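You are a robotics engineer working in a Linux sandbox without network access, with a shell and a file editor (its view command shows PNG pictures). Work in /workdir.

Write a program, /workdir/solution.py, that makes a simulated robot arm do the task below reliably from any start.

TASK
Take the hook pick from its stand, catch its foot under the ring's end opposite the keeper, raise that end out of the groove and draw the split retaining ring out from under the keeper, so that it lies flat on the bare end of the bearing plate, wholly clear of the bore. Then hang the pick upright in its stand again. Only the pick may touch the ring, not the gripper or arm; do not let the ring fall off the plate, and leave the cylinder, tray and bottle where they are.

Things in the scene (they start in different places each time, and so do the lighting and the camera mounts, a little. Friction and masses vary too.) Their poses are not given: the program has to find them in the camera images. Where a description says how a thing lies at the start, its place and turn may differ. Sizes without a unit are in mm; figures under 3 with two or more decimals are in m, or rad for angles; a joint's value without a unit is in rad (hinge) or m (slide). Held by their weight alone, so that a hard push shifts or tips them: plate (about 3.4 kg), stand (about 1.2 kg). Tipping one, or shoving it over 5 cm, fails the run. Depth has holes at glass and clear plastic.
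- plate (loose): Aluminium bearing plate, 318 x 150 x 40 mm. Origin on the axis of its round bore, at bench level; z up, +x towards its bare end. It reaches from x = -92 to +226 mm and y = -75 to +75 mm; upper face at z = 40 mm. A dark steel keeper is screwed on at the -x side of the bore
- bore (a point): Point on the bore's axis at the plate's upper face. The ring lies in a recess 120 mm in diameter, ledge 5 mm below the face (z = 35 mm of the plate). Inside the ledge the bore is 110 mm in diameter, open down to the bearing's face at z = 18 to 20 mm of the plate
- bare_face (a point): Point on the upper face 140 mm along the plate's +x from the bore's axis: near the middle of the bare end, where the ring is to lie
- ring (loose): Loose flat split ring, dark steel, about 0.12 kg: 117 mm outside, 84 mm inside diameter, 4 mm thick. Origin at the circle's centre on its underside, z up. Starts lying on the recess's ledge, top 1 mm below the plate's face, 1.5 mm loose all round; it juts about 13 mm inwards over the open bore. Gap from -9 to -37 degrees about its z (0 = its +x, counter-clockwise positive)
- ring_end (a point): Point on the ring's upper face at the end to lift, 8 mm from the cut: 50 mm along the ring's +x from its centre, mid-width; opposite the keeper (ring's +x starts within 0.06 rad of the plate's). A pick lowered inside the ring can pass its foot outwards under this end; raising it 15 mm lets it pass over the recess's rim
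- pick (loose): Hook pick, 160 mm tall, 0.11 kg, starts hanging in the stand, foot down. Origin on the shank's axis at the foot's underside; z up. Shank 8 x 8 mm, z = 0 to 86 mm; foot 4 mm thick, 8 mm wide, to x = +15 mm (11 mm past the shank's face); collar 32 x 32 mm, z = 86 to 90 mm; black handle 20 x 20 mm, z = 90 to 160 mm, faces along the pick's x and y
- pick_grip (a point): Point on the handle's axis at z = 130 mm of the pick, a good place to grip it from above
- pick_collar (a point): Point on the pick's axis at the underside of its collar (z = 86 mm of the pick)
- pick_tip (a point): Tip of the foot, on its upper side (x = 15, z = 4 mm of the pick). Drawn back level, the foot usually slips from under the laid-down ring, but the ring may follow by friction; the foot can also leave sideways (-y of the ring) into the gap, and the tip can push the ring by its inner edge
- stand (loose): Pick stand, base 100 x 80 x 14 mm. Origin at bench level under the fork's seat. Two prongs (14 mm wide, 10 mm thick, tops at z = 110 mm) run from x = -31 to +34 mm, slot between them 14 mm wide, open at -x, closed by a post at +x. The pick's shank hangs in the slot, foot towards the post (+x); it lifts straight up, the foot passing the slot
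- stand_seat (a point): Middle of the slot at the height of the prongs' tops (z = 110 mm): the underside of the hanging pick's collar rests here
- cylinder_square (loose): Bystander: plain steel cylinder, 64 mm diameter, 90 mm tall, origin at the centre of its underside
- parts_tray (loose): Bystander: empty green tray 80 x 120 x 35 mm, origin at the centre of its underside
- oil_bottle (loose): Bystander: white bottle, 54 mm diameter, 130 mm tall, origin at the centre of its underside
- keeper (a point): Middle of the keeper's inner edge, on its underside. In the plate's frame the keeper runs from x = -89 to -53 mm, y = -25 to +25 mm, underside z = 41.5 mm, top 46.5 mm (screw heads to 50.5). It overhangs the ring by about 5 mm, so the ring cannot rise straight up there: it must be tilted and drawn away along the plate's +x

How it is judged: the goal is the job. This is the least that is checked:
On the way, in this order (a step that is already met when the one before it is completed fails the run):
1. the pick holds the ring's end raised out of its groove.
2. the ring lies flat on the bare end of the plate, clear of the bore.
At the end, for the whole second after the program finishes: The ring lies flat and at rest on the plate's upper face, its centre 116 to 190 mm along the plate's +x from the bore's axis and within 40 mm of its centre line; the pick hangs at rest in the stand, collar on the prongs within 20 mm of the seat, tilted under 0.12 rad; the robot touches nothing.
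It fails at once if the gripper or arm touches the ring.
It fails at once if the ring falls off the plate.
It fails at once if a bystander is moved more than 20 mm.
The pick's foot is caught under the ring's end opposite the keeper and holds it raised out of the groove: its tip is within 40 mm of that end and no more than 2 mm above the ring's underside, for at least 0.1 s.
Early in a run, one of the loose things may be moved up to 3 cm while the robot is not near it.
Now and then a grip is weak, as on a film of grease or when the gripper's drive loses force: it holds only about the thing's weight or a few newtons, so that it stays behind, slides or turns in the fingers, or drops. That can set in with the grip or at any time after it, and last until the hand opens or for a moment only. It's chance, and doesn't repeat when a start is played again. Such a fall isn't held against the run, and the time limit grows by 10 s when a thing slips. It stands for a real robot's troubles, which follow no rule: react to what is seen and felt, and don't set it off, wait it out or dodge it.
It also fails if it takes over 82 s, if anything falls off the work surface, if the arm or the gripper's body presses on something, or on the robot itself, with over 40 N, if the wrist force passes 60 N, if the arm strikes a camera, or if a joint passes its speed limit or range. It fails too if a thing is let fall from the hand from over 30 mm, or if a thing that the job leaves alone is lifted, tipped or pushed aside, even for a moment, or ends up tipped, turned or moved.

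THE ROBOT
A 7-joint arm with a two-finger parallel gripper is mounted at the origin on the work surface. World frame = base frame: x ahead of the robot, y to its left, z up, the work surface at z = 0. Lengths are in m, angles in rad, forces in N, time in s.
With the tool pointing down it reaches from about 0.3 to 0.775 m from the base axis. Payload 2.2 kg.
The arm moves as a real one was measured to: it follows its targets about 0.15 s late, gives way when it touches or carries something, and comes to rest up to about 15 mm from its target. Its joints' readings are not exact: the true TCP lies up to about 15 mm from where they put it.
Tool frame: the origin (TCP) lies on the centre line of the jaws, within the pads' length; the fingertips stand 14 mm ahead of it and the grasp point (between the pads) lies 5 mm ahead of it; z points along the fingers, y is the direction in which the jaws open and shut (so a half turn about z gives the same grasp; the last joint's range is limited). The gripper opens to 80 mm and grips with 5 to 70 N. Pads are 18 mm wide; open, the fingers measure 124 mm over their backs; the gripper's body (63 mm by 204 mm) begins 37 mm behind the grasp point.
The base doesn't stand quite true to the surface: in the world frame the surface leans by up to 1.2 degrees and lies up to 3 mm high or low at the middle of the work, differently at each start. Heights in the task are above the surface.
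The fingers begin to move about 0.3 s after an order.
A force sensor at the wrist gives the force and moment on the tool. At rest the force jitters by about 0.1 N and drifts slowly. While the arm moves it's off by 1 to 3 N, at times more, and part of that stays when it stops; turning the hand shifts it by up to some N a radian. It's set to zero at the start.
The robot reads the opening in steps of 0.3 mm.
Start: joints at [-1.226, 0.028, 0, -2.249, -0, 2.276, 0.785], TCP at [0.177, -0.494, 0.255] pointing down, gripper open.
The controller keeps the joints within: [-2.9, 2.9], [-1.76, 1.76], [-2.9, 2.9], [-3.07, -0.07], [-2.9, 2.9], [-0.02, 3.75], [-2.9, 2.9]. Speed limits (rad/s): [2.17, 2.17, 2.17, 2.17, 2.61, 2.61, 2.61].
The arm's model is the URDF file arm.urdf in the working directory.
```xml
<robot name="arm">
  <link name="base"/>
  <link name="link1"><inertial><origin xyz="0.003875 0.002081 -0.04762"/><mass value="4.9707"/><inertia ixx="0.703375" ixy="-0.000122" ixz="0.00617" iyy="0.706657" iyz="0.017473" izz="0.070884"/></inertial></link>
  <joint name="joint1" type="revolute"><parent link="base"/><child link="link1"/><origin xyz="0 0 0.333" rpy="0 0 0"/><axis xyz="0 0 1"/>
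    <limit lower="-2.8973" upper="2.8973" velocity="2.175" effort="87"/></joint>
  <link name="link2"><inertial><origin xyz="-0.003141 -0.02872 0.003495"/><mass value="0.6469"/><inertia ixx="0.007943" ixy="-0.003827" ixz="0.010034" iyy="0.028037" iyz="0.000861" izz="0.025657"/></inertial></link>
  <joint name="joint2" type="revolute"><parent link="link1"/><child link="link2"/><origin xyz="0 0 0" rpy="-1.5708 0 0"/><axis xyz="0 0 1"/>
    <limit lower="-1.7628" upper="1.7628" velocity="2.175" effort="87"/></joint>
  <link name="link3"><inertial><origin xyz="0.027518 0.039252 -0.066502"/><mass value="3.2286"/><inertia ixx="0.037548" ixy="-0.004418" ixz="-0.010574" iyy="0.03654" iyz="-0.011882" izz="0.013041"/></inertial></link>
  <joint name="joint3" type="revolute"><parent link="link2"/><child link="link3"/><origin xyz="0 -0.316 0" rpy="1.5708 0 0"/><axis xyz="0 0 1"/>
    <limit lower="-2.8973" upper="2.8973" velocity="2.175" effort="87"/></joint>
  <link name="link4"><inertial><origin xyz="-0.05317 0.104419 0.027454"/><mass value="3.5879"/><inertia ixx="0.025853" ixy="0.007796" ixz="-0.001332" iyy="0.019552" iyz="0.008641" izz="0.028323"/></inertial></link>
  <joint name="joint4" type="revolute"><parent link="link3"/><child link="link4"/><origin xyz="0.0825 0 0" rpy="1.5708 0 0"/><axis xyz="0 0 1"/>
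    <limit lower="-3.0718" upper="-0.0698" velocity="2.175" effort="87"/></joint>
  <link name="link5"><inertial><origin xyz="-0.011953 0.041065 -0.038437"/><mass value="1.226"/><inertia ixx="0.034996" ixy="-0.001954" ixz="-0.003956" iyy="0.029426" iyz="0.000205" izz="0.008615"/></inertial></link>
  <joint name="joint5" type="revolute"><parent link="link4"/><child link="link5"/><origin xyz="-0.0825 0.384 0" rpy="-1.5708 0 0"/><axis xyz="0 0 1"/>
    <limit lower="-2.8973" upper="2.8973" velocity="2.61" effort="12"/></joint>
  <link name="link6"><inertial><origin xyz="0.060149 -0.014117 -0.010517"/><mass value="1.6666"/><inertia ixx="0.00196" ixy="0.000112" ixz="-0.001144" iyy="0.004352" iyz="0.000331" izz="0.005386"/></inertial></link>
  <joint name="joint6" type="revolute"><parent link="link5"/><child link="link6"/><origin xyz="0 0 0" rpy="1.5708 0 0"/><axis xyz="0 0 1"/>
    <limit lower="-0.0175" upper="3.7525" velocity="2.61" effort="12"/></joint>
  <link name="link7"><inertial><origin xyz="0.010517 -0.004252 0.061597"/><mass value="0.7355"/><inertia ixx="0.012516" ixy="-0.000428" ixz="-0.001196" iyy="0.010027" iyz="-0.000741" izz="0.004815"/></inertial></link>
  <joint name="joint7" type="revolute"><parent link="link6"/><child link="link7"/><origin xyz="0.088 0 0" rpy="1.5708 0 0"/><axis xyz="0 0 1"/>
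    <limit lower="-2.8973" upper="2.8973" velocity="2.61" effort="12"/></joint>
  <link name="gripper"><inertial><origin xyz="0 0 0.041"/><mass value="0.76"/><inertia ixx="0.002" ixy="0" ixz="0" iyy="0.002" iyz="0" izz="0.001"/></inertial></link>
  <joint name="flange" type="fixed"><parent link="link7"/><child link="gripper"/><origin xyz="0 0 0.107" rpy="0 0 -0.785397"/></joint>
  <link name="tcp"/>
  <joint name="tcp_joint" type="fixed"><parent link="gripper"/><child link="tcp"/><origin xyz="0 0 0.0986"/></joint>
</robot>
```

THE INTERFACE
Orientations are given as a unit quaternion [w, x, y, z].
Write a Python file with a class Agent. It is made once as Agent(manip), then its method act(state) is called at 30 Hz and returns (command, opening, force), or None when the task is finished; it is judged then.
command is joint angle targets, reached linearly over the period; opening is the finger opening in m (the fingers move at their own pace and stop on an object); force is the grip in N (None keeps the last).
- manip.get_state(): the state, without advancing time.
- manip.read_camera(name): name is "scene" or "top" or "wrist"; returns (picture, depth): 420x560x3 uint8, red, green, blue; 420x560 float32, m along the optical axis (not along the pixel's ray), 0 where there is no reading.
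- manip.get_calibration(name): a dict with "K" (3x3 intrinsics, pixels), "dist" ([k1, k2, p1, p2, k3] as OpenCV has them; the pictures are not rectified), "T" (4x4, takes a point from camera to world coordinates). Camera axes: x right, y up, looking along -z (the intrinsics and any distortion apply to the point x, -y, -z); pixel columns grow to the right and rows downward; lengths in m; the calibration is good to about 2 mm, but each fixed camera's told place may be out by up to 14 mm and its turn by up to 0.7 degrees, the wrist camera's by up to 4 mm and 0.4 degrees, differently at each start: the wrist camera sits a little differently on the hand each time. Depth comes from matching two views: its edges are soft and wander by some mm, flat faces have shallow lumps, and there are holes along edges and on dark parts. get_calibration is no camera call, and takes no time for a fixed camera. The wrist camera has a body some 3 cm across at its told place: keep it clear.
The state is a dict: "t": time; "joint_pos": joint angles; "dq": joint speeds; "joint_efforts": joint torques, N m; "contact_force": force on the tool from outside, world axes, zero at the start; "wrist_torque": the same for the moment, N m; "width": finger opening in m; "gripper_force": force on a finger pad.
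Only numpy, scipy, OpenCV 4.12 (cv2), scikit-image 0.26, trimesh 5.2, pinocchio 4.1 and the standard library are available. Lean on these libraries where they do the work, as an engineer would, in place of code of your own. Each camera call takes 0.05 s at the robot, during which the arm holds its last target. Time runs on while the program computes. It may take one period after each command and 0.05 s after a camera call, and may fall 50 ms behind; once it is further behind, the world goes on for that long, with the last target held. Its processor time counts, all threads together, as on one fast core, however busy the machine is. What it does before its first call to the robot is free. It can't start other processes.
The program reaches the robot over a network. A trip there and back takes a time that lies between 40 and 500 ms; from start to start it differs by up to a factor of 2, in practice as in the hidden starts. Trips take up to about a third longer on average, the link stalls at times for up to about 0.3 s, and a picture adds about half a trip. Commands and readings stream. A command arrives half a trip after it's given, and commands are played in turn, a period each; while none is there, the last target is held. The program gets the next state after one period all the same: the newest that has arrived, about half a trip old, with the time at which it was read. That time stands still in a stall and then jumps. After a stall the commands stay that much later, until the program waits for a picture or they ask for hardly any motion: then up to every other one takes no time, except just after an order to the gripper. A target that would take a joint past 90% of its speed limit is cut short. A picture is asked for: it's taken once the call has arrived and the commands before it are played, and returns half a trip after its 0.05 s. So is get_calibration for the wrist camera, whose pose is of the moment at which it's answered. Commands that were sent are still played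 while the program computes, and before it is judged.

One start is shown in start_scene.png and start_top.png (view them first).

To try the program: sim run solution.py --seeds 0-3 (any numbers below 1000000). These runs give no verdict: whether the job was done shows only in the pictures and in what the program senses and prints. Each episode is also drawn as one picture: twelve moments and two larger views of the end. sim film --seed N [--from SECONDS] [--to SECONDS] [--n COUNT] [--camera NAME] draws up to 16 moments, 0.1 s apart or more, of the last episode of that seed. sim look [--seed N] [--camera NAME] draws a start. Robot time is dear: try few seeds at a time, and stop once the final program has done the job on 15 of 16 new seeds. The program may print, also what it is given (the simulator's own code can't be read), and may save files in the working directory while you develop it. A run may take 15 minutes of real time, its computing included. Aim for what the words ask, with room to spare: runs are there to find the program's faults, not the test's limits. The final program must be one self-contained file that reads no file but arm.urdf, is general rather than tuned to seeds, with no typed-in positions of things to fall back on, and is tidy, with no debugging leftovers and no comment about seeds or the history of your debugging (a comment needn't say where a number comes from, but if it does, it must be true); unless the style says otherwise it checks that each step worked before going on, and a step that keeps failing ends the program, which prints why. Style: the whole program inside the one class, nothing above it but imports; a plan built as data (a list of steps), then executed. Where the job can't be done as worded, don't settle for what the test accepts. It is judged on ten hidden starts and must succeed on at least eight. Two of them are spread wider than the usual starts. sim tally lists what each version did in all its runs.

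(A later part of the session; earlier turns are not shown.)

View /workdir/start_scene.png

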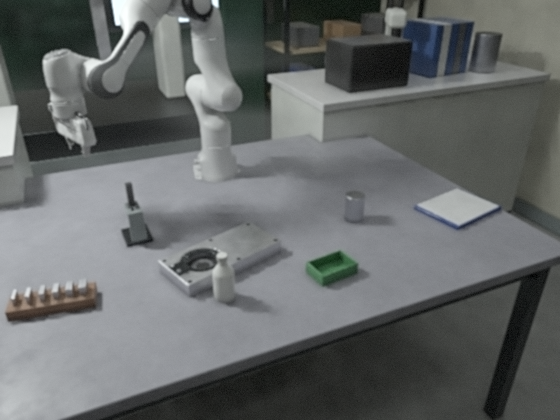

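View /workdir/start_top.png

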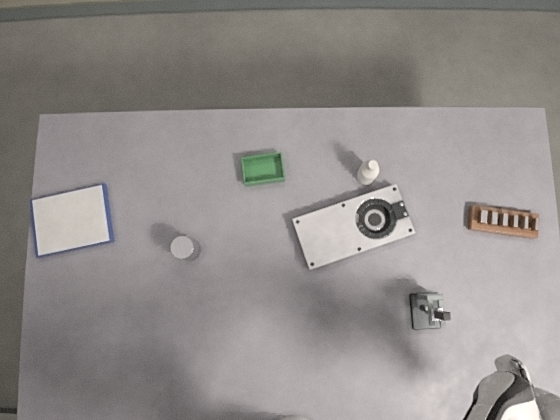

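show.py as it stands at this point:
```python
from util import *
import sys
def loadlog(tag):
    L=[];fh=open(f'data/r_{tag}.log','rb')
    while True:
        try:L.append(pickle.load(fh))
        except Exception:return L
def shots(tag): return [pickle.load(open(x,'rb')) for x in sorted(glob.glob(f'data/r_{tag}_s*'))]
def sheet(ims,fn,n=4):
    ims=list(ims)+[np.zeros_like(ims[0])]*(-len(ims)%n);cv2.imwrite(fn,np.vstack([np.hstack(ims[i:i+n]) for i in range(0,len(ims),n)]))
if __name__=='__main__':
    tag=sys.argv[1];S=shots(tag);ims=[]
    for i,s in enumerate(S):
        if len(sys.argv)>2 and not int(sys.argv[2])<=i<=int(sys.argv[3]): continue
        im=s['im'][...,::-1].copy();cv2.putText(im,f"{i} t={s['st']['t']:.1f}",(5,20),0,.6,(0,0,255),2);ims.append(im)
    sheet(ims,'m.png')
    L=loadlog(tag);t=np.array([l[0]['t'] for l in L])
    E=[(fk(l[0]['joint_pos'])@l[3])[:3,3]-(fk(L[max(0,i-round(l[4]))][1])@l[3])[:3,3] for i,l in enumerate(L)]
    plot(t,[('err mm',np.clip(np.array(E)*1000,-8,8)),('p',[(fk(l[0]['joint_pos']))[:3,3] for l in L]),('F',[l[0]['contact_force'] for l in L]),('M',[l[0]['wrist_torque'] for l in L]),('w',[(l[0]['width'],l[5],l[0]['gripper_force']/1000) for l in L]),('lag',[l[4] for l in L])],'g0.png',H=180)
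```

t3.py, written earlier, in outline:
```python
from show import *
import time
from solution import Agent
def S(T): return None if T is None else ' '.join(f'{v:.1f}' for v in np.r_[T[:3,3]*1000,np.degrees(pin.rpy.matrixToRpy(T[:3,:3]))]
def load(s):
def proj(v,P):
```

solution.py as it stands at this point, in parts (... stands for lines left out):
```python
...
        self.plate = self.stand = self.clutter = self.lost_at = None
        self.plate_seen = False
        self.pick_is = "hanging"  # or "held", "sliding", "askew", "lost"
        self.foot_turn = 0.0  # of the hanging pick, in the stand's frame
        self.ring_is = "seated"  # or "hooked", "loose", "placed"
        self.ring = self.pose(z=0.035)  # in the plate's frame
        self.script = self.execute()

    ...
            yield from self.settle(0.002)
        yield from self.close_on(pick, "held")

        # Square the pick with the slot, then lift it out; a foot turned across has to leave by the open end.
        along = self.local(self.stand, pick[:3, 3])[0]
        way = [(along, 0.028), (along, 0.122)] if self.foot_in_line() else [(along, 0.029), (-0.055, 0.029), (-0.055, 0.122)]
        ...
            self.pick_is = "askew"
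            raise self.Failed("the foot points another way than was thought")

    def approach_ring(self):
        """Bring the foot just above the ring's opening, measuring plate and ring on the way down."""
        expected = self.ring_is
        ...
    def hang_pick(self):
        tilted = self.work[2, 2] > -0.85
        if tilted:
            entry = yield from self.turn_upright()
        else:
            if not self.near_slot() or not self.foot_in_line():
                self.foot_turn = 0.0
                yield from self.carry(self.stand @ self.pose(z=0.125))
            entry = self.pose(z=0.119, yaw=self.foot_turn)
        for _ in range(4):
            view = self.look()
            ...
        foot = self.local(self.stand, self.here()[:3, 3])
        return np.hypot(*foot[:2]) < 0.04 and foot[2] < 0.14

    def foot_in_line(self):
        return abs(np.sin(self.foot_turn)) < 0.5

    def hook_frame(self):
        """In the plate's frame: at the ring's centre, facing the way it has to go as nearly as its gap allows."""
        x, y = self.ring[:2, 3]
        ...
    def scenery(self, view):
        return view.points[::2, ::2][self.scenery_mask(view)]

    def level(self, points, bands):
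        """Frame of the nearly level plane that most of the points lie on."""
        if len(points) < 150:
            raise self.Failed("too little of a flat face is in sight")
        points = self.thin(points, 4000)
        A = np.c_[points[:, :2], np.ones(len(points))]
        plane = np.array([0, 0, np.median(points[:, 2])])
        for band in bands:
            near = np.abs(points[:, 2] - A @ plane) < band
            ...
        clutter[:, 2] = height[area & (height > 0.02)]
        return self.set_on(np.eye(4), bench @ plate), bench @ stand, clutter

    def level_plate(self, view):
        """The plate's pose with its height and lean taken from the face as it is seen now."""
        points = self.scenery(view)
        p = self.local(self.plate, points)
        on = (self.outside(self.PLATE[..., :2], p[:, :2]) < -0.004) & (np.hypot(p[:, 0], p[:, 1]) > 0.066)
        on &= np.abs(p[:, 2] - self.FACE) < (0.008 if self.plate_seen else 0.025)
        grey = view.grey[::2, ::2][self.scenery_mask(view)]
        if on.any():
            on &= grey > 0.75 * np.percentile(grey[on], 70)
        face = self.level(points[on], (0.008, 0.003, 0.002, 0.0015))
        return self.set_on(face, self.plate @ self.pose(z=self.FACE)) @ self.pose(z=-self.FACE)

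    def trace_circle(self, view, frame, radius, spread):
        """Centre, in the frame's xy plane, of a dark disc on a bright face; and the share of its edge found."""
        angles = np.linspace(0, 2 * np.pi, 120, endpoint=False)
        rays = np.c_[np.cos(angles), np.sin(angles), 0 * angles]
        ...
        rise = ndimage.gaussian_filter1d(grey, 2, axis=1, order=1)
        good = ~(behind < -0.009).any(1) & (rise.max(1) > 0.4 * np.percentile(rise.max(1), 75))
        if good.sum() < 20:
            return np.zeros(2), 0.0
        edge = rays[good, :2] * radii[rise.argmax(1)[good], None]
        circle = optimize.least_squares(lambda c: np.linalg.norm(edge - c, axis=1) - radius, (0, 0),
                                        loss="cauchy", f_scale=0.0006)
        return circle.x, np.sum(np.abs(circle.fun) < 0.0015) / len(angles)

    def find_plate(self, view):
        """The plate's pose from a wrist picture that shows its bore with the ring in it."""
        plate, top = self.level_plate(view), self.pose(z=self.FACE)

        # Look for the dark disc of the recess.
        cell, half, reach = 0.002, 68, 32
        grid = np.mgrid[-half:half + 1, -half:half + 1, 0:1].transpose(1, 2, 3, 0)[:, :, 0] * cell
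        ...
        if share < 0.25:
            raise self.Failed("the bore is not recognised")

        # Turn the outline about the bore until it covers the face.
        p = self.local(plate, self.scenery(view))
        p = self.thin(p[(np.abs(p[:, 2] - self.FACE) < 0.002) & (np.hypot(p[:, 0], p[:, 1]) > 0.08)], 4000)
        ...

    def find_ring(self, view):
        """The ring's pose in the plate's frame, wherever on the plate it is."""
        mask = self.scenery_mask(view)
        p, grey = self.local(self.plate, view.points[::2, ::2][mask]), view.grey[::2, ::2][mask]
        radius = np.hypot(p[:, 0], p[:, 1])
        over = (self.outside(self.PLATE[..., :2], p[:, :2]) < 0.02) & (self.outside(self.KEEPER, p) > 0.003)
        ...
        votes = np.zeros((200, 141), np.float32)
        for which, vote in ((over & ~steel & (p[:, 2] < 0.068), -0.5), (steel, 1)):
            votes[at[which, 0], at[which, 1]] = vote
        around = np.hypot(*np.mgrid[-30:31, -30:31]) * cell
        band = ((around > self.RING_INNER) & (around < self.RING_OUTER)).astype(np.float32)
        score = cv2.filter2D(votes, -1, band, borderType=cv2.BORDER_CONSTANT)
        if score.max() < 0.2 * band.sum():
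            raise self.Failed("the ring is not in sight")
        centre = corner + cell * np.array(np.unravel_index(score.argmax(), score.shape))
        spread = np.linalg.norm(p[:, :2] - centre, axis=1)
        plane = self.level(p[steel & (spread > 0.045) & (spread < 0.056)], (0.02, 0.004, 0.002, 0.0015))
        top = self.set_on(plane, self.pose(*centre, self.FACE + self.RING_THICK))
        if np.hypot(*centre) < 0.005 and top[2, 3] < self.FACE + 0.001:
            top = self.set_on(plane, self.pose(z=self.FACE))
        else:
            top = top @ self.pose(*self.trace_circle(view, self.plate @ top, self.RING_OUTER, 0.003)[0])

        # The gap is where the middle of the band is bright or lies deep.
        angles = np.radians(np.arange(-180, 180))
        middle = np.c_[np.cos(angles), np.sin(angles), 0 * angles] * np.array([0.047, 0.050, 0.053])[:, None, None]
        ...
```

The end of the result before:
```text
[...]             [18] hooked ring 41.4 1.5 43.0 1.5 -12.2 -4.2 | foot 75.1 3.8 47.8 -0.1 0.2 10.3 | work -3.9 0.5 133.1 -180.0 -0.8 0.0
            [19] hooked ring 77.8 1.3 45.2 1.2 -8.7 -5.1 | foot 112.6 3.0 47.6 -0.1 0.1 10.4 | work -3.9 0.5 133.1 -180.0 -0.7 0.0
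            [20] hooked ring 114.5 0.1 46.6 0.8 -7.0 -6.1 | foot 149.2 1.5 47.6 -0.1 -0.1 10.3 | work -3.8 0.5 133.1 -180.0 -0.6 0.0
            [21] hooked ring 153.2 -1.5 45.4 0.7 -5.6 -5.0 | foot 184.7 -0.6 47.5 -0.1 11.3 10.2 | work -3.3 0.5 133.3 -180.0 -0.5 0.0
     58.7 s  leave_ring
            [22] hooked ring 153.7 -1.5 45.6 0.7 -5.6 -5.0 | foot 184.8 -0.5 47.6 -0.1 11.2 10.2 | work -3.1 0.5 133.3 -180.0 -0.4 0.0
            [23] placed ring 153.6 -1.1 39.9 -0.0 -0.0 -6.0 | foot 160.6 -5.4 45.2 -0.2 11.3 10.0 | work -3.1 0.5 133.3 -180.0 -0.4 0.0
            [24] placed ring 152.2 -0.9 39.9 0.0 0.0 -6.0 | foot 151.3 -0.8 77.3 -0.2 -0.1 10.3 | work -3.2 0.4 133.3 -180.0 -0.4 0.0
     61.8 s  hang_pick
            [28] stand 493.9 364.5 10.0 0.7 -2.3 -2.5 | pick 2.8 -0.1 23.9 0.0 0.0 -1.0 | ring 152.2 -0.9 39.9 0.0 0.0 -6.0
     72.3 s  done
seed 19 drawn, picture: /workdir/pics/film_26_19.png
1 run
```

```bash
cd /workdir; python3 show.py 17978_30853 8 16; cp m.png m1.png; python3 show.py 18209_1494 7 22
```

View /workdir/m1.png

View /workdir/m.png

View /workdir/pics/film_25_18.png

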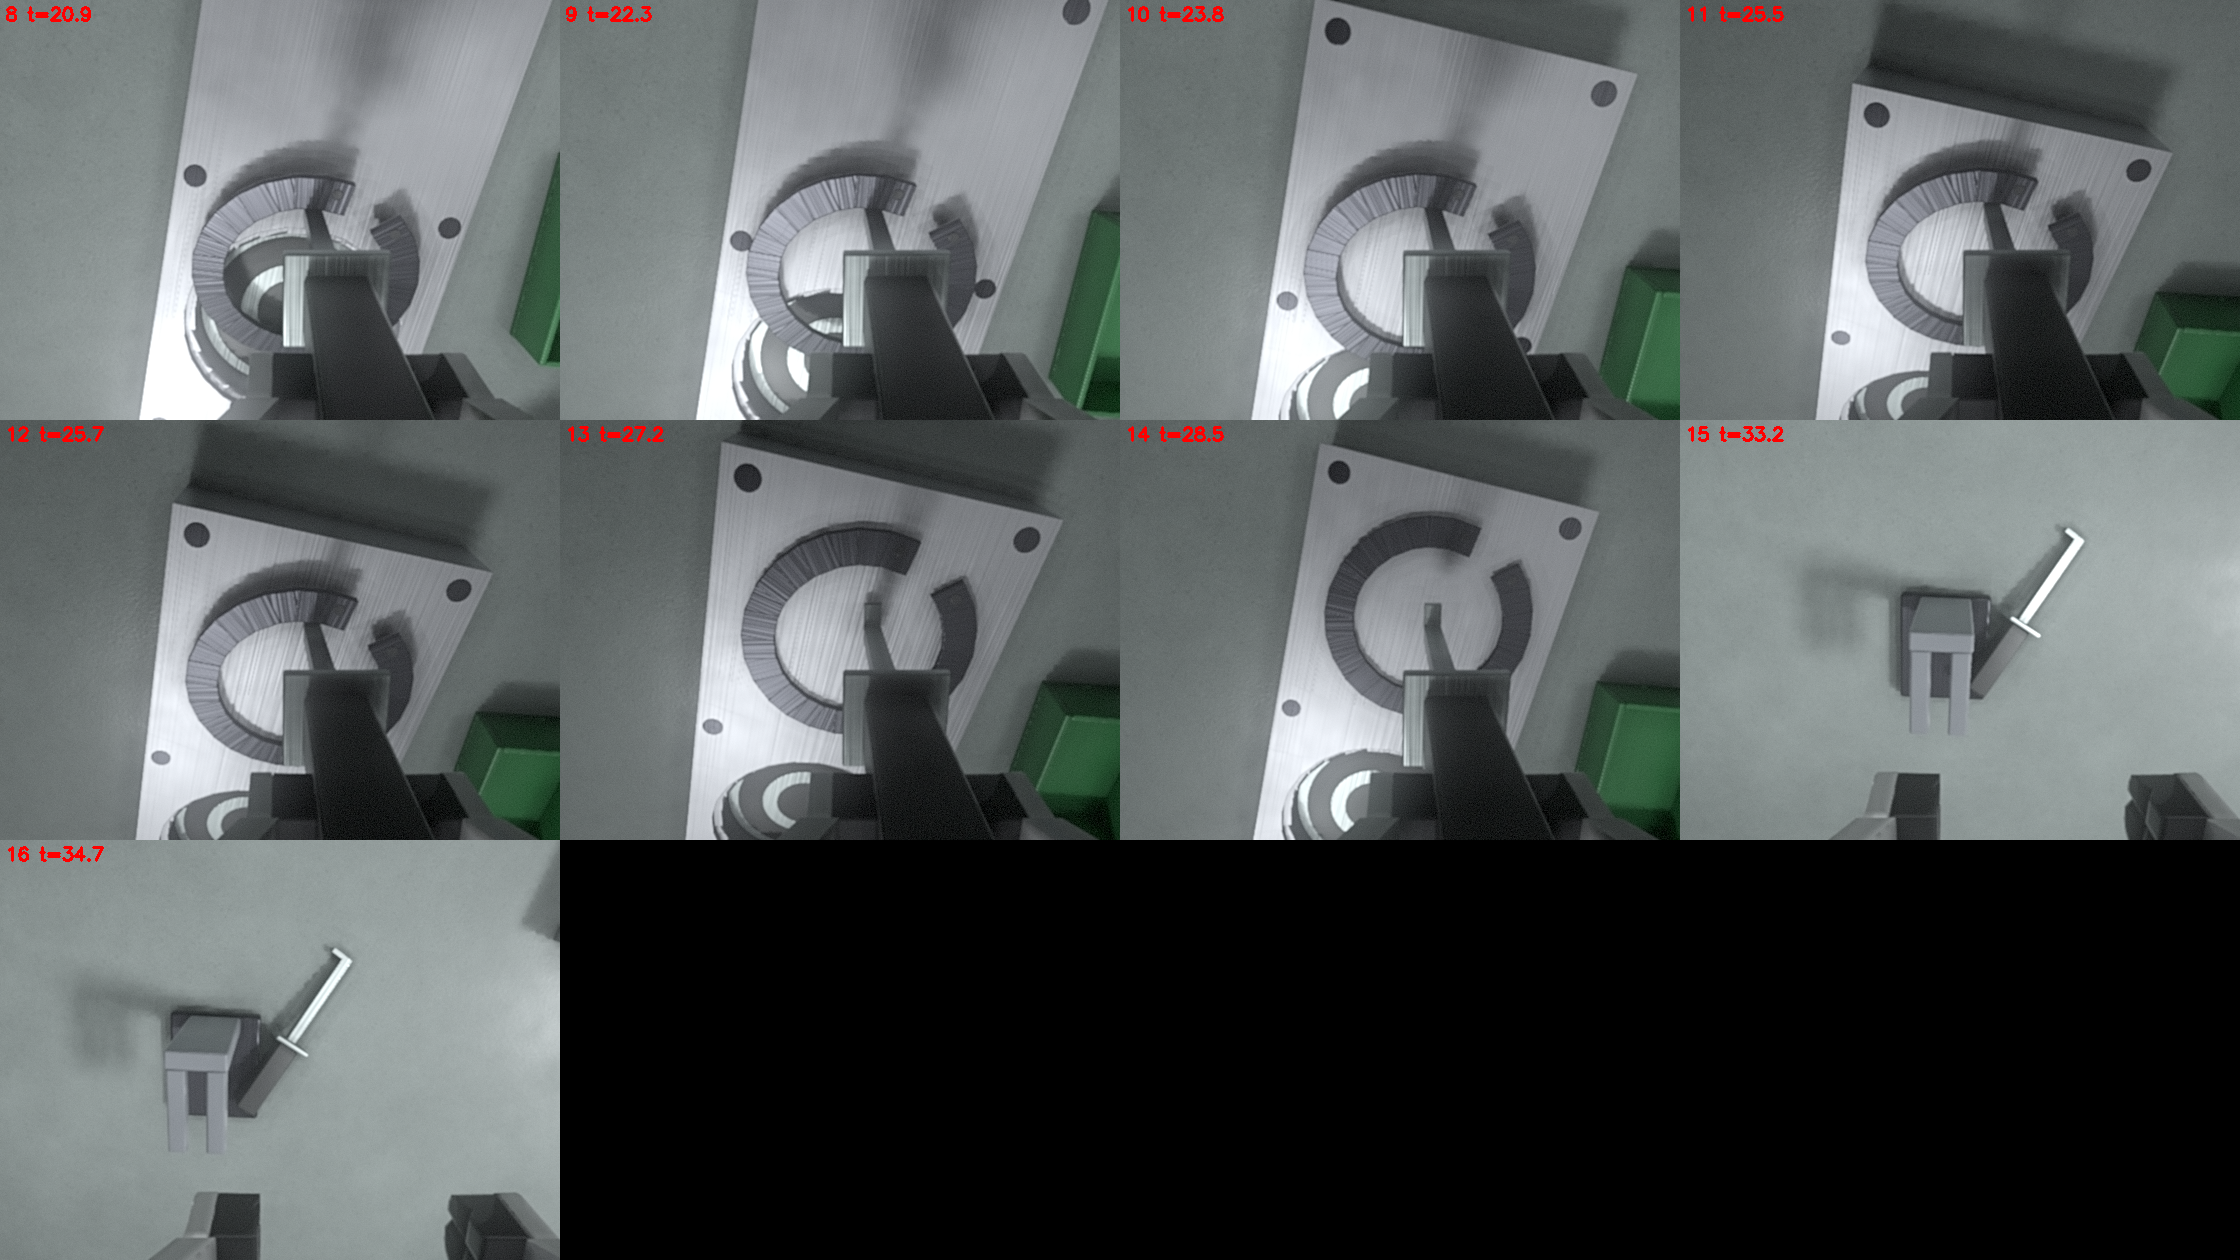

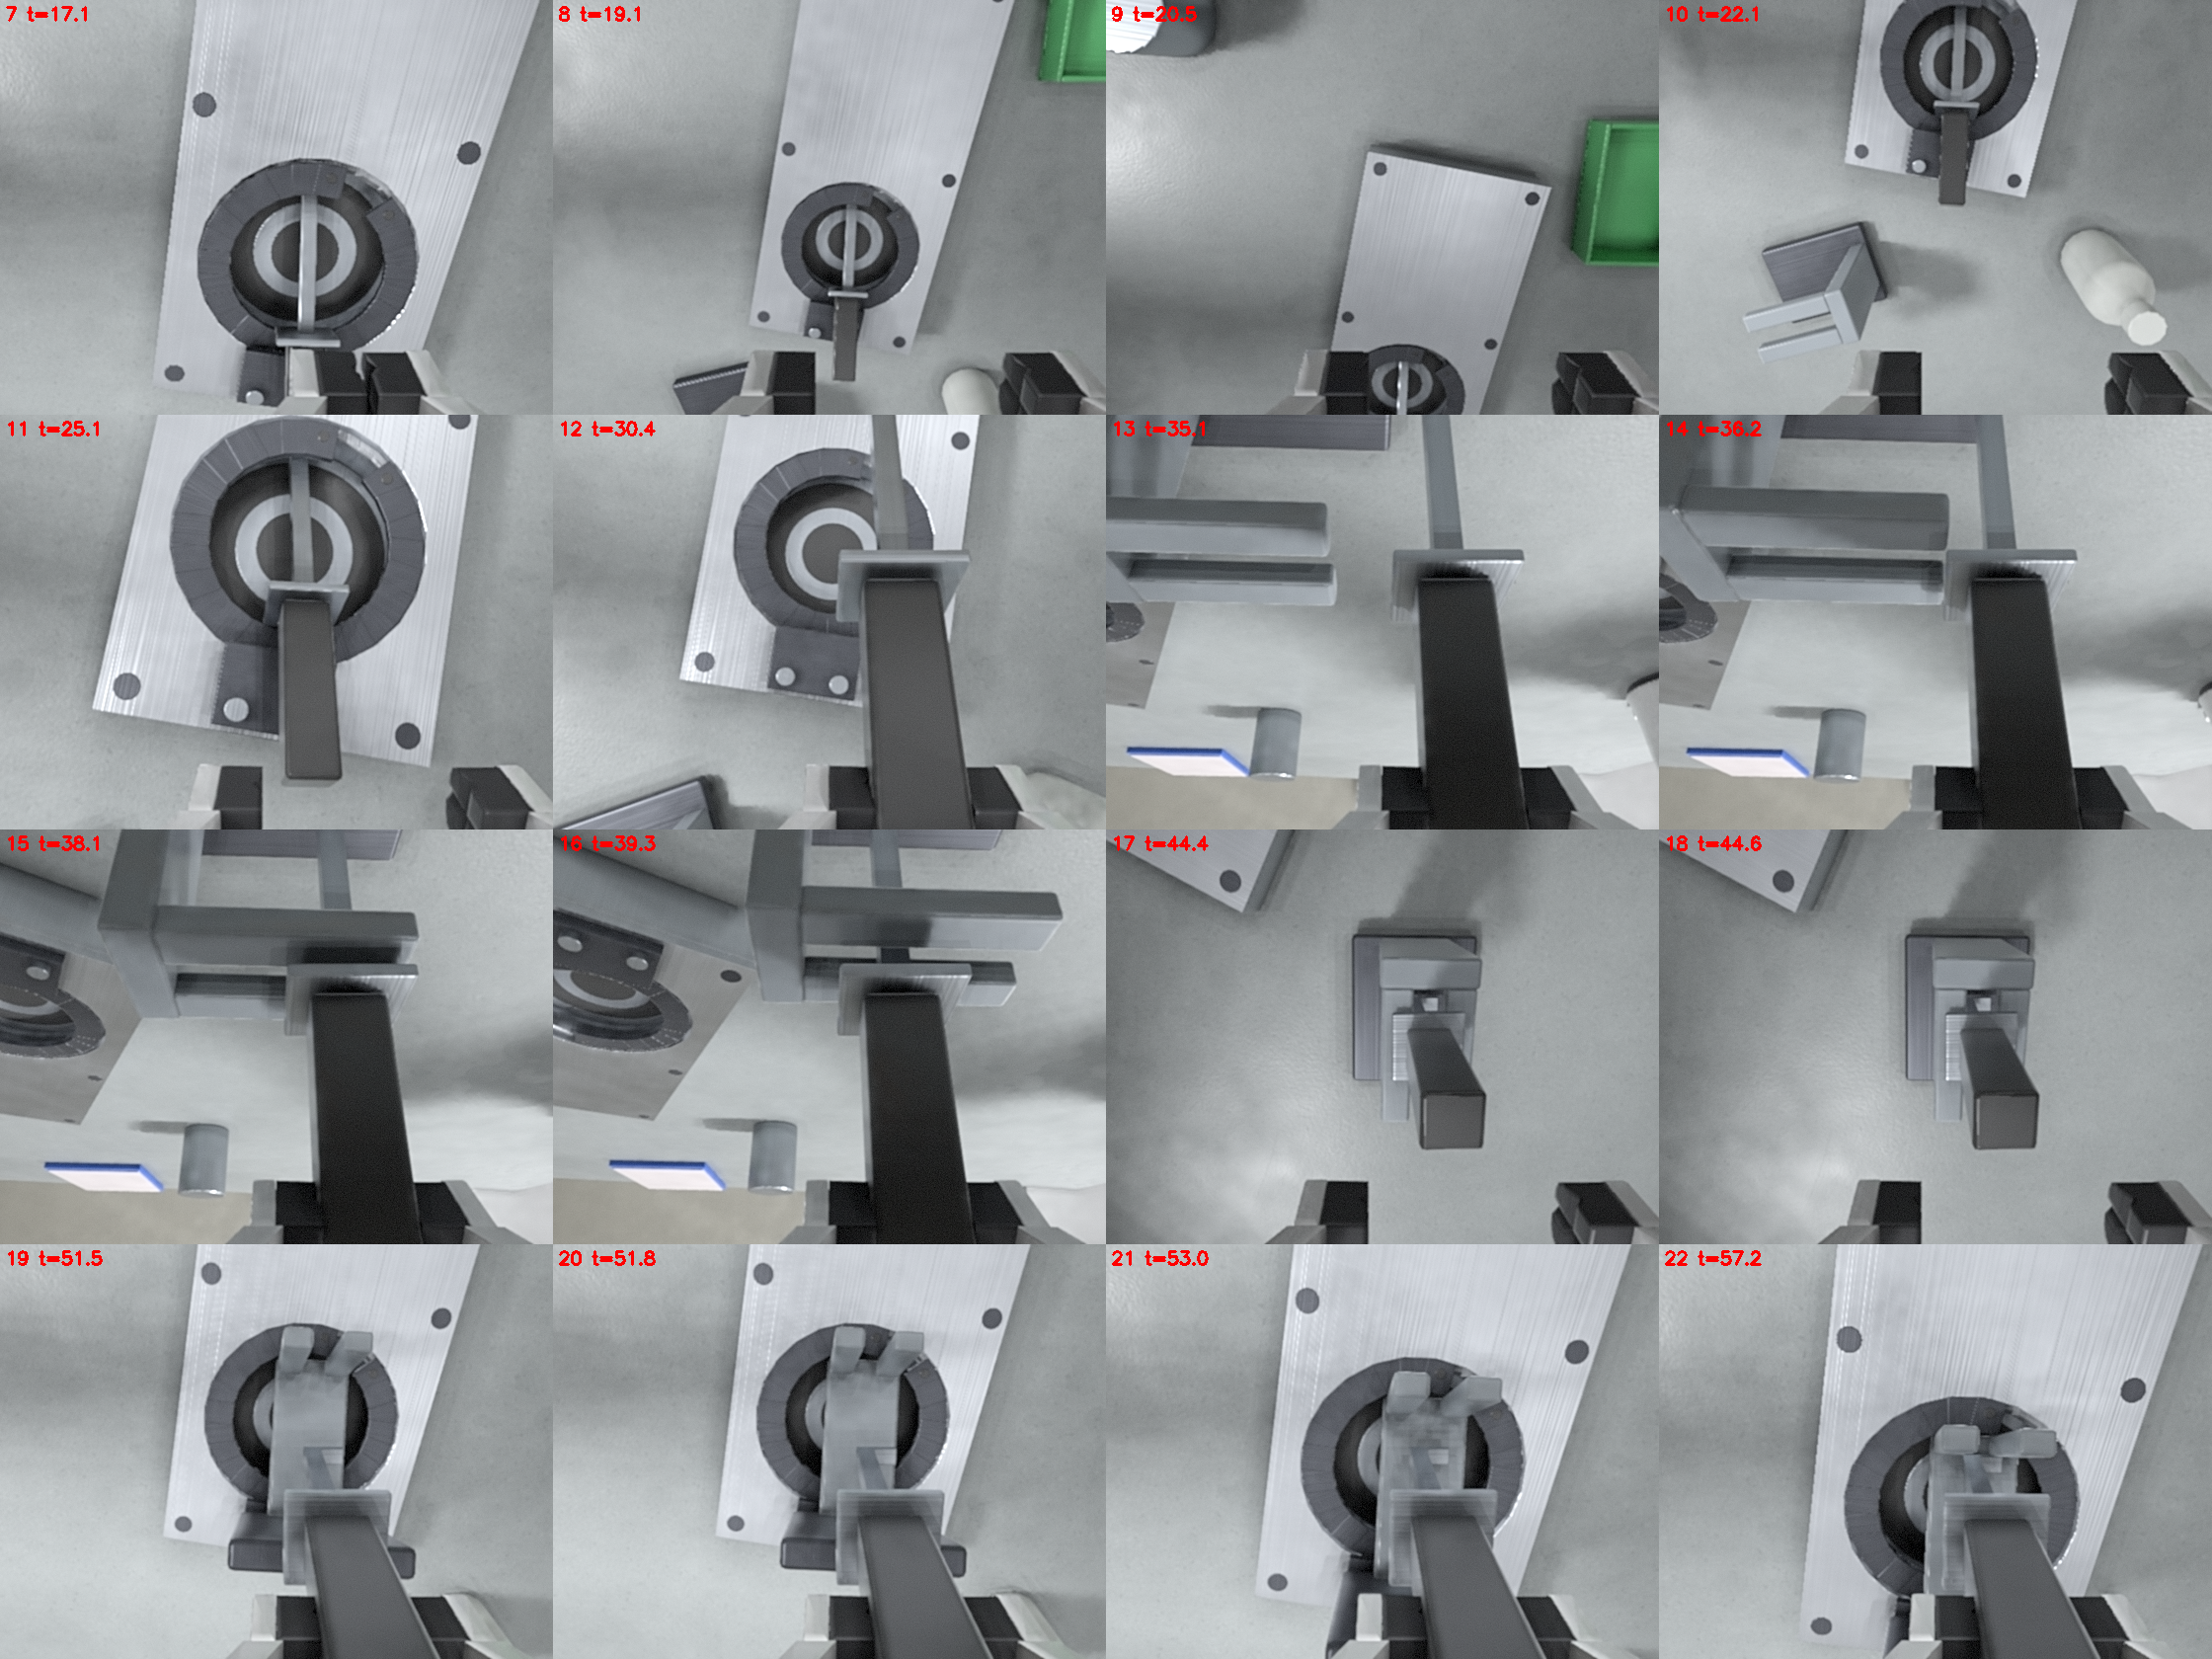

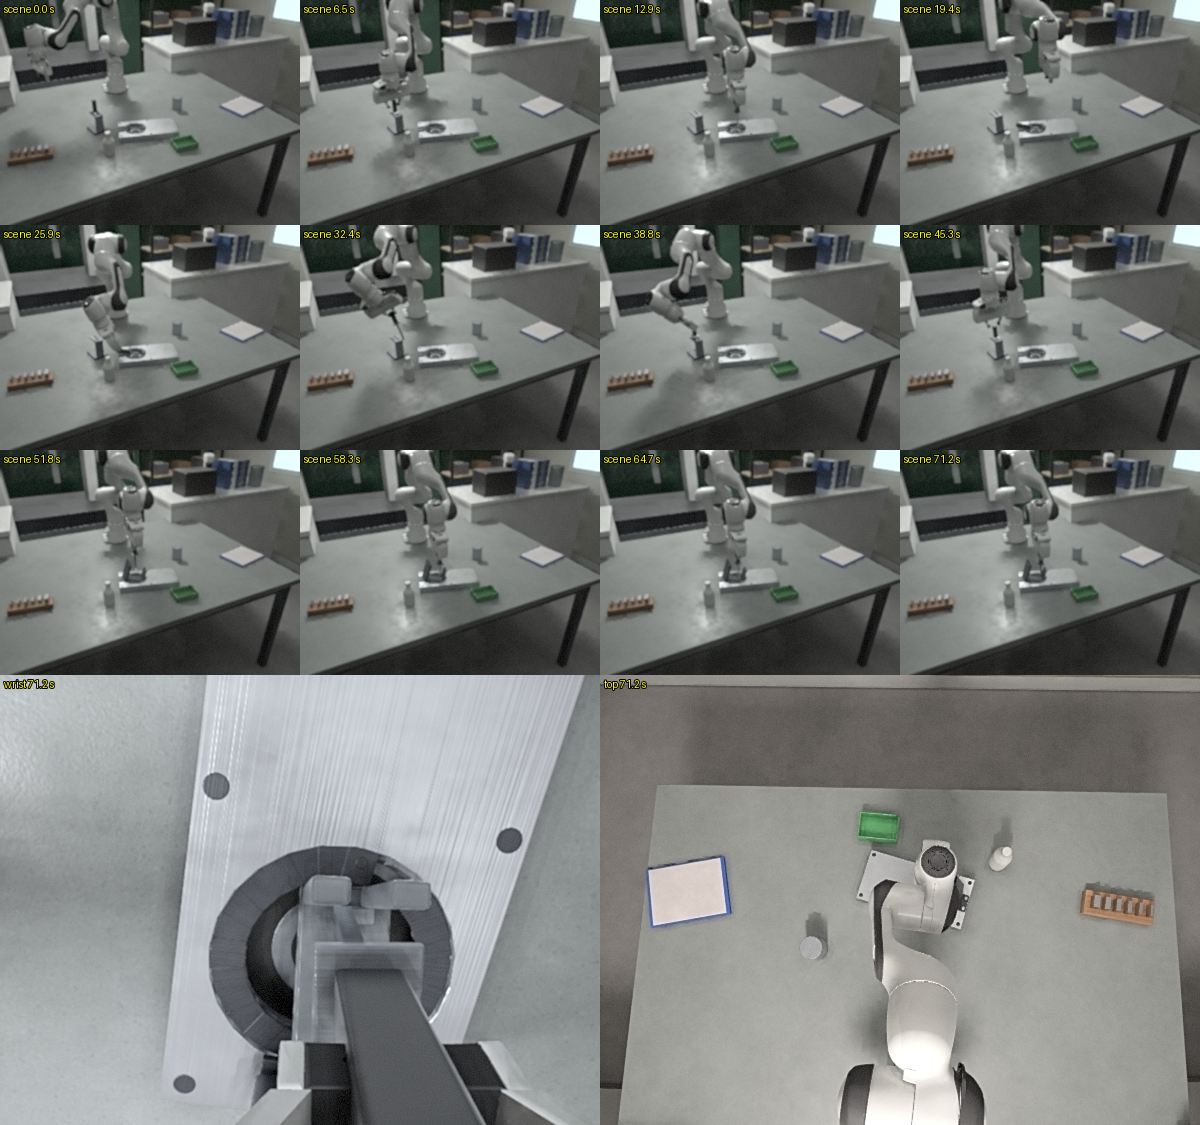

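```bash
cd /workdir; cp solution.py old_solution.py; python3 - <<'E'
s=open('solution.py').read()
def rep(a,b):
    global s
    assert s.count(a)==1,(s.count(a),a)
    s=s.replace(a,b)
def between(a,b,new):
    global s
    i=s.index(a);j=s.index(b,i);s=s[:i]+new+s[j:]
between('    def level_plate','    def trace_circle','''    def level_plate(self, view):
        """The plate's pose with its height and lean taken from the face as it is seen now."""
        p = self.local(self.plate, self.scenery(view))
        on = (self.outside(self.PLATE[..., :2], p[:, :2]) < -0.004) & (np.hypot(p[:, 0], p[:, 1]) > 0.066)
        on &= np.abs(p[:, 2] - self.FACE) < (0.008 if self.plate_seen else 0.025)
        face = self.level(p[on], (0.0025 if self.plate_seen else 0.008, 0.002, 0.0015, 0.0015), start=35)
        return self.plate @ self.set_on(face, self.pose(z=self.FACE)) @ self.pose(z=-self.FACE)

''')
rep('''    def level(self, points, bands):
        """Frame of the nearly level plane that most of the points lie on."""''','''    def level(self, points, bands, start=50):
        """Frame of the nearly level plane that most points lie on, sought from a percentile of their heights."""''')
rep("np.array([0, 0, np.median(points[:, 2])])","np.array([0, 0, np.percentile(points[:, 2], start)])")
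between('        # Look for the dark disc of the recess.','        # Turn the outline','''        # Find the ring's opening in the depth, then the rim of the recess in the picture.
        cell, half = 0.002, 68
        grid = np.mgrid[-half:half + 1, -half:half + 1, 0:1].transpose(1, 2, 3, 0)[:, :, 0] * cell
        behind = self.sample(view, self.world(plate @ top, grid))[1]
        hollow, flush = (behind > 0.01) & (behind < 0.032), np.abs(behind) < 0.005
        radius = np.hypot(*np.mgrid[-25:26, -25:26]) * cell
        kernel = np.select([radius < 0.034, radius < self.RING_INNER, radius < 0.05], [0.3, 1, -1]).astype(np.float32)
        score = cv2.filter2D(hollow.astype(np.float32) - flush, -1, kernel, borderType=cv2.BORDER_CONSTANT)
        if score.max() < 0.3 * np.abs(kernel).sum():
            raise self.Failed("the bore is not recognised")
        plate = plate @ self.pose(*((np.array(np.unravel_index(score.argmax(), score.shape)) - half) * cell))
        for spread in (0.005, 0.003):
            plate = plate @ self.pose(*self.trace_circle(view, plate @ top, self.RECESS, spread))

''')
rep('''"""Centre, in the frame's xy plane, of a dark disc on a bright face; and the share of its edge found."""''','''"""Centre, in the frame's xy plane, of a dark disc on a bright face; the origin if its edge is unclear."""''')
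rep("return np.zeros(2), 0.0","return np.zeros(2)")
rep("return circle.x, np.sum(np.abs(circle.fun) < 0.0015) / len(angles)","return circle.x if np.sum(np.abs(circle.fun) < 0.0015) >= 30 else np.zeros(2)")
rep("self.RING_OUTER, 0.003)[0])","self.RING_OUTER, 0.003))")
between('''        mask = self.scenery_mask(view)
        p, grey = self.local(self.plate''','''        around = np.hypot(*np.mgrid[-30''','''        p = self.local(self.plate, self.scenery(view))
        p = p[(self.outside(self.PLATE[..., :2], p[:, :2]) < 0.02) & (self.outside(self.KEEPER, p) > 0.003)
              & (p[:, 2] < 0.068)]
        radius = np.hypot(p[:, 0], p[:, 1])
        steel = p[:, 2] > np.select([radius < 0.053, radius < 0.058], [0.030, 0.0375], self.FACE + 0.002)
        bare = ~steel & ((radius < 0.053) | (radius > 0.062))

        # Try every place for the annulus: points above what lies beneath count for it, the others against it.
        cell, corner = 0.002, np.array([-0.12, -0.14])
        at = np.round((p[:, :2] - corner) / cell).astype(int)
        votes = np.zeros((200, 141), np.float32)
        for which, vote in ((bare, -0.5), (steel, 1)):
            votes[at[which, 0], at[which, 1]] = vote
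''')
rep("score.max() < 0.2 * band.sum()","score.max() < 0.15 * band.sum()")
rep("(0.02, 0.004, 0.002, 0.0015))","(0.02, 0.006, 0.003, 0.002, 0.0015))")
rep("# The gap is where the middle of the band is bright or lies deep.","# The gap is where the camera sees through the middle of the band.")
# take
between('        # Square the pick with the slot','    def approach_ring','''        # Square the pick with the slot, then lift it out. Unless the foot is sure to pass, use the open end.
        along = self.local(self.stand, pick[:3, 3])[0]
        way = [(along, 0.028), (along, 0.122)] if self.foot_passes else [(along, 0.029), (-0.058, 0.029), (-0.058, 0.122)]
        try:
            for x, z in way:
                yield from self.move(self.stand @ self.pose(x, 0, z, yaw=self.foot_turn), 0.07, limit=6)
        except self.Failed:
            self.foot_passes = False
            if self.holding:
                self.pick_is = "askew"
            raise
        yield from self.settle(0.005)
        view = self.look()
        self.check_grip(view, slack=2)
        if not self.foot_passes:
            self.work = self.work @ self.pose(yaw=self.find_toe(view, self.here(), doubt=0.25))

''')
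rep('''        self.foot_turn = 0.0  # of the hanging pick, in the stand's frame
''','''        self.foot_turn = 0.0  # of the hanging pick, in the stand's frame
        self.foot_passes = True  # whether its foot is known to lie along the slot
''')
rep('''            entry = yield from self.turn_upright()
        else:
            if not self.near_slot() or not self.foot_in_line():
                self.foot_turn = 0.0
                yield from self.carry(self.stand @ self.pose(z=0.125))
''','''            self.foot_passes = False
            entry = yield from self.turn_upright()
        else:
            if not self.near_slot():
                reachable = self.posture(self.stand @ self.pose(z=0.125) @ np.linalg.inv(self.work)) is not None
                self.foot_turn, self.foot_passes = 0.0 if reachable else np.pi, True
                yield from self.carry(self.stand @ self.pose(z=0.125, yaw=self.foot_turn))
''')
between('    def foot_in_line','    def hook_frame','')
open('solution.py','w').write(s)
E
cat > t7.py <<'E'
from t3 import *
import old_solution
o=old_solution.Agent(None)
for fn in sorted(glob.glob('data/r_*_s*.pkl')):
    s=pickle.load(open(fn,'rb'))
    if not s.get('step','').endswith('_ring') or '18209' in fn or '17471' in fn: continue
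    v=load(s);o.__dict__.update(a.__dict__);r=[]
    for g in(o,a):
        try:
            g.plate=g.find_plate(v) if g.ring_is=='seated' and g.tip()[2]>.04 else g.level_plate(v)
            r.append((g.plate,g.find_ring(v)))
        except Exception as e: print(fn,g is a,e)
    if len(r)==2:
        d=[np.abs(a.offset(x,y))*np.r_[[1000]*3,[57]*3] for x,y in zip(*r)]
        if d[0].max()>.6 or d[1][:5].max()>1.2 or d[1][5]>4: print(fn,s['step'],d[0].round(1),S(r[0][1]),'|',S(r[1][1]))
    elif r:print(S(r[0][1]))
E
OMP_NUM_THREADS=1 python3 t7.py
cat > t8.py <<'E'
from t3 import *
Sx=shots('18209_1494');ev=a.evidence
def e2(*x):
    r=ev(*x);print('     ',np.round(r),S(x[2]));return r
a.evidence=e2
v=load(Sx[8]);print(S(a.find_fallen_pick(v)));st=a.strays(v);im=Sx[8]['im'][::2,::2,::-1].copy();im[st]//=2;im[st,2]+=100;cv2.imwrite('m.png',cv2.resize(im,None,fx=3,fy=3))
v=load(Sx[10]);P=a.find_fallen_pick(v);v=load(Sx[11]);P=a.refit_pick(v,P);print(a.find_toe(v,P))
for i in range(12,17):
    v=load(Sx[i]);print(i,S(a.work),'->',S(a.find_held_pick(v)))
E
python3 t8.py
```

View /workdir/m.png

```text
data/r_17978_30853_s09.pkl False the ring is not in sight
73.6 1.2 45.1 0.9 -9.2 -3.1
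data/r_17978_30853_s10.pkl False the ring is not in sight
109.6 -0.4 46.3 0.7 -7.3 -4.1
      [173. 107. 295.] 608.0 -284.2 120.2 -170.9 -69.4 73.7
      [232.  93. 360.] 637.3 -60.6 33.5 6.2 -68.2 74.9
      [ 97. 268. 365.] 798.4 -67.1 39.9 -179.7 -87.9 85.5
      [ 99. 184. 296.] 815.7 160.3 25.8 -1.3 -85.9 86.9
      [169. 100. 274.] 602.0 -283.7 120.5 171.1 -69.3 90.5
      [226.  97. 358.] 638.4 -60.9 33.4 5.2 -68.2 75.3
      [ 94.  63. 249.] 732.7 -272.4 -58.2 2.0 -0.9 132.9
      [ 90.  65. 173.] 738.2 -266.4 173.6 -178.7 1.0 135.7
      [ 97. 263. 362.] 798.4 -67.0 39.2 151.3 -87.9 114.5
      [ 93. 181. 293.] 816.1 159.9 27.6 -26.5 -86.5 111.8
None
      [169. 148. 331.] 605.9 -281.6 121.0 169.8 -67.7 94.7
      [238.  79. 330.] 629.8 -58.5 30.3 -5.7 -67.9 90.4
      [ 57. 103. 279.] 520.3 -270.8 198.9 177.0 -1.6 12.3
      [ 47. 104. 237.] 542.6 -292.4 -40.8 -8.3 -0.1 43.3
      [ 88. 145. 338.] 735.9 -292.7 206.2 173.4 -7.4 143.8
      [144. 145. 346.] 716.3 -255.0 -9.1 -4.2 -12.7 145.2
      [166. 148. 331.] 608.9 -281.6 121.4 173.7 -67.7 91.9
      [245.  73. 329.] 631.7 -59.3 30.2 -13.2 -67.1 97.3
      [ 50. 127. 304.] 525.3 -282.6 197.7 -176.2 -0.9 16.1
      [ 47. 106. 221.] 541.7 -296.7 -39.2 -10.3 2.7 44.1
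      [0. 0. 9.] 628.9 -58.8 27.6 -4.8 -67.8 87.7
      [3. 1. 7.] 628.9 -58.8 27.6 -67.9 1.8 173.2
      [3. 2. 9.] 628.9 -58.8 27.6 67.9 -1.8 -6.8
      [0. 0. 9.] 628.9 -58.8 27.6 4.8 67.8 -92.3
1.5707963267948966
      [207.   8. 217.] 636.0 -78.5 152.5 -67.5 2.2 173.5
12 99.2 0.0 103.2 134.9 -0.0 -90.0 -> 100.1 0.7 103.9 135.1 -0.0 -90.0
      [202.   6. 211.] 419.1 -306.3 38.0 -1.8 -1.4 13.5
13 100.1 0.7 103.9 135.1 -0.0 -90.0 -> 100.0 1.0 103.9 135.3 -0.0 -90.0
      [200.   8. 211.] 435.6 -295.3 34.3 -1.9 -1.5 13.5
14 100.1 0.8 103.9 135.2 -0.0 -90.0 -> 100.2 1.0 103.8 135.1 -0.0 -90.0
      [188.   7. 228.] 467.3 -288.1 30.5 -1.7 -1.6 13.6
15 100.1 0.9 103.9 135.2 -0.0 -90.0 -> 103.2 1.1 106.9 135.3 -0.0 -90.0
      [175.  27. 242.] 488.7 -281.2 31.5 -1.5 -1.6 13.6
      [187.  20. 245.] 489.7 -283.8 25.6 -2.5 -1.6 13.6
      [188.  20. 242.] 489.0 -281.8 30.8 -1.8 -1.6 13.6
      [206.   6. 215.] 488.8 -281.7 40.6 -1.9 -1.6 13.6
      [208.   6. 217.] 488.8 -281.6 40.6 -1.8 -1.6 13.6
16 103.2 1.1 106.9 135.3 -0.0 -90.0 -> 100.1 1.1 104.2 135.4 -0.0 -90.0
```

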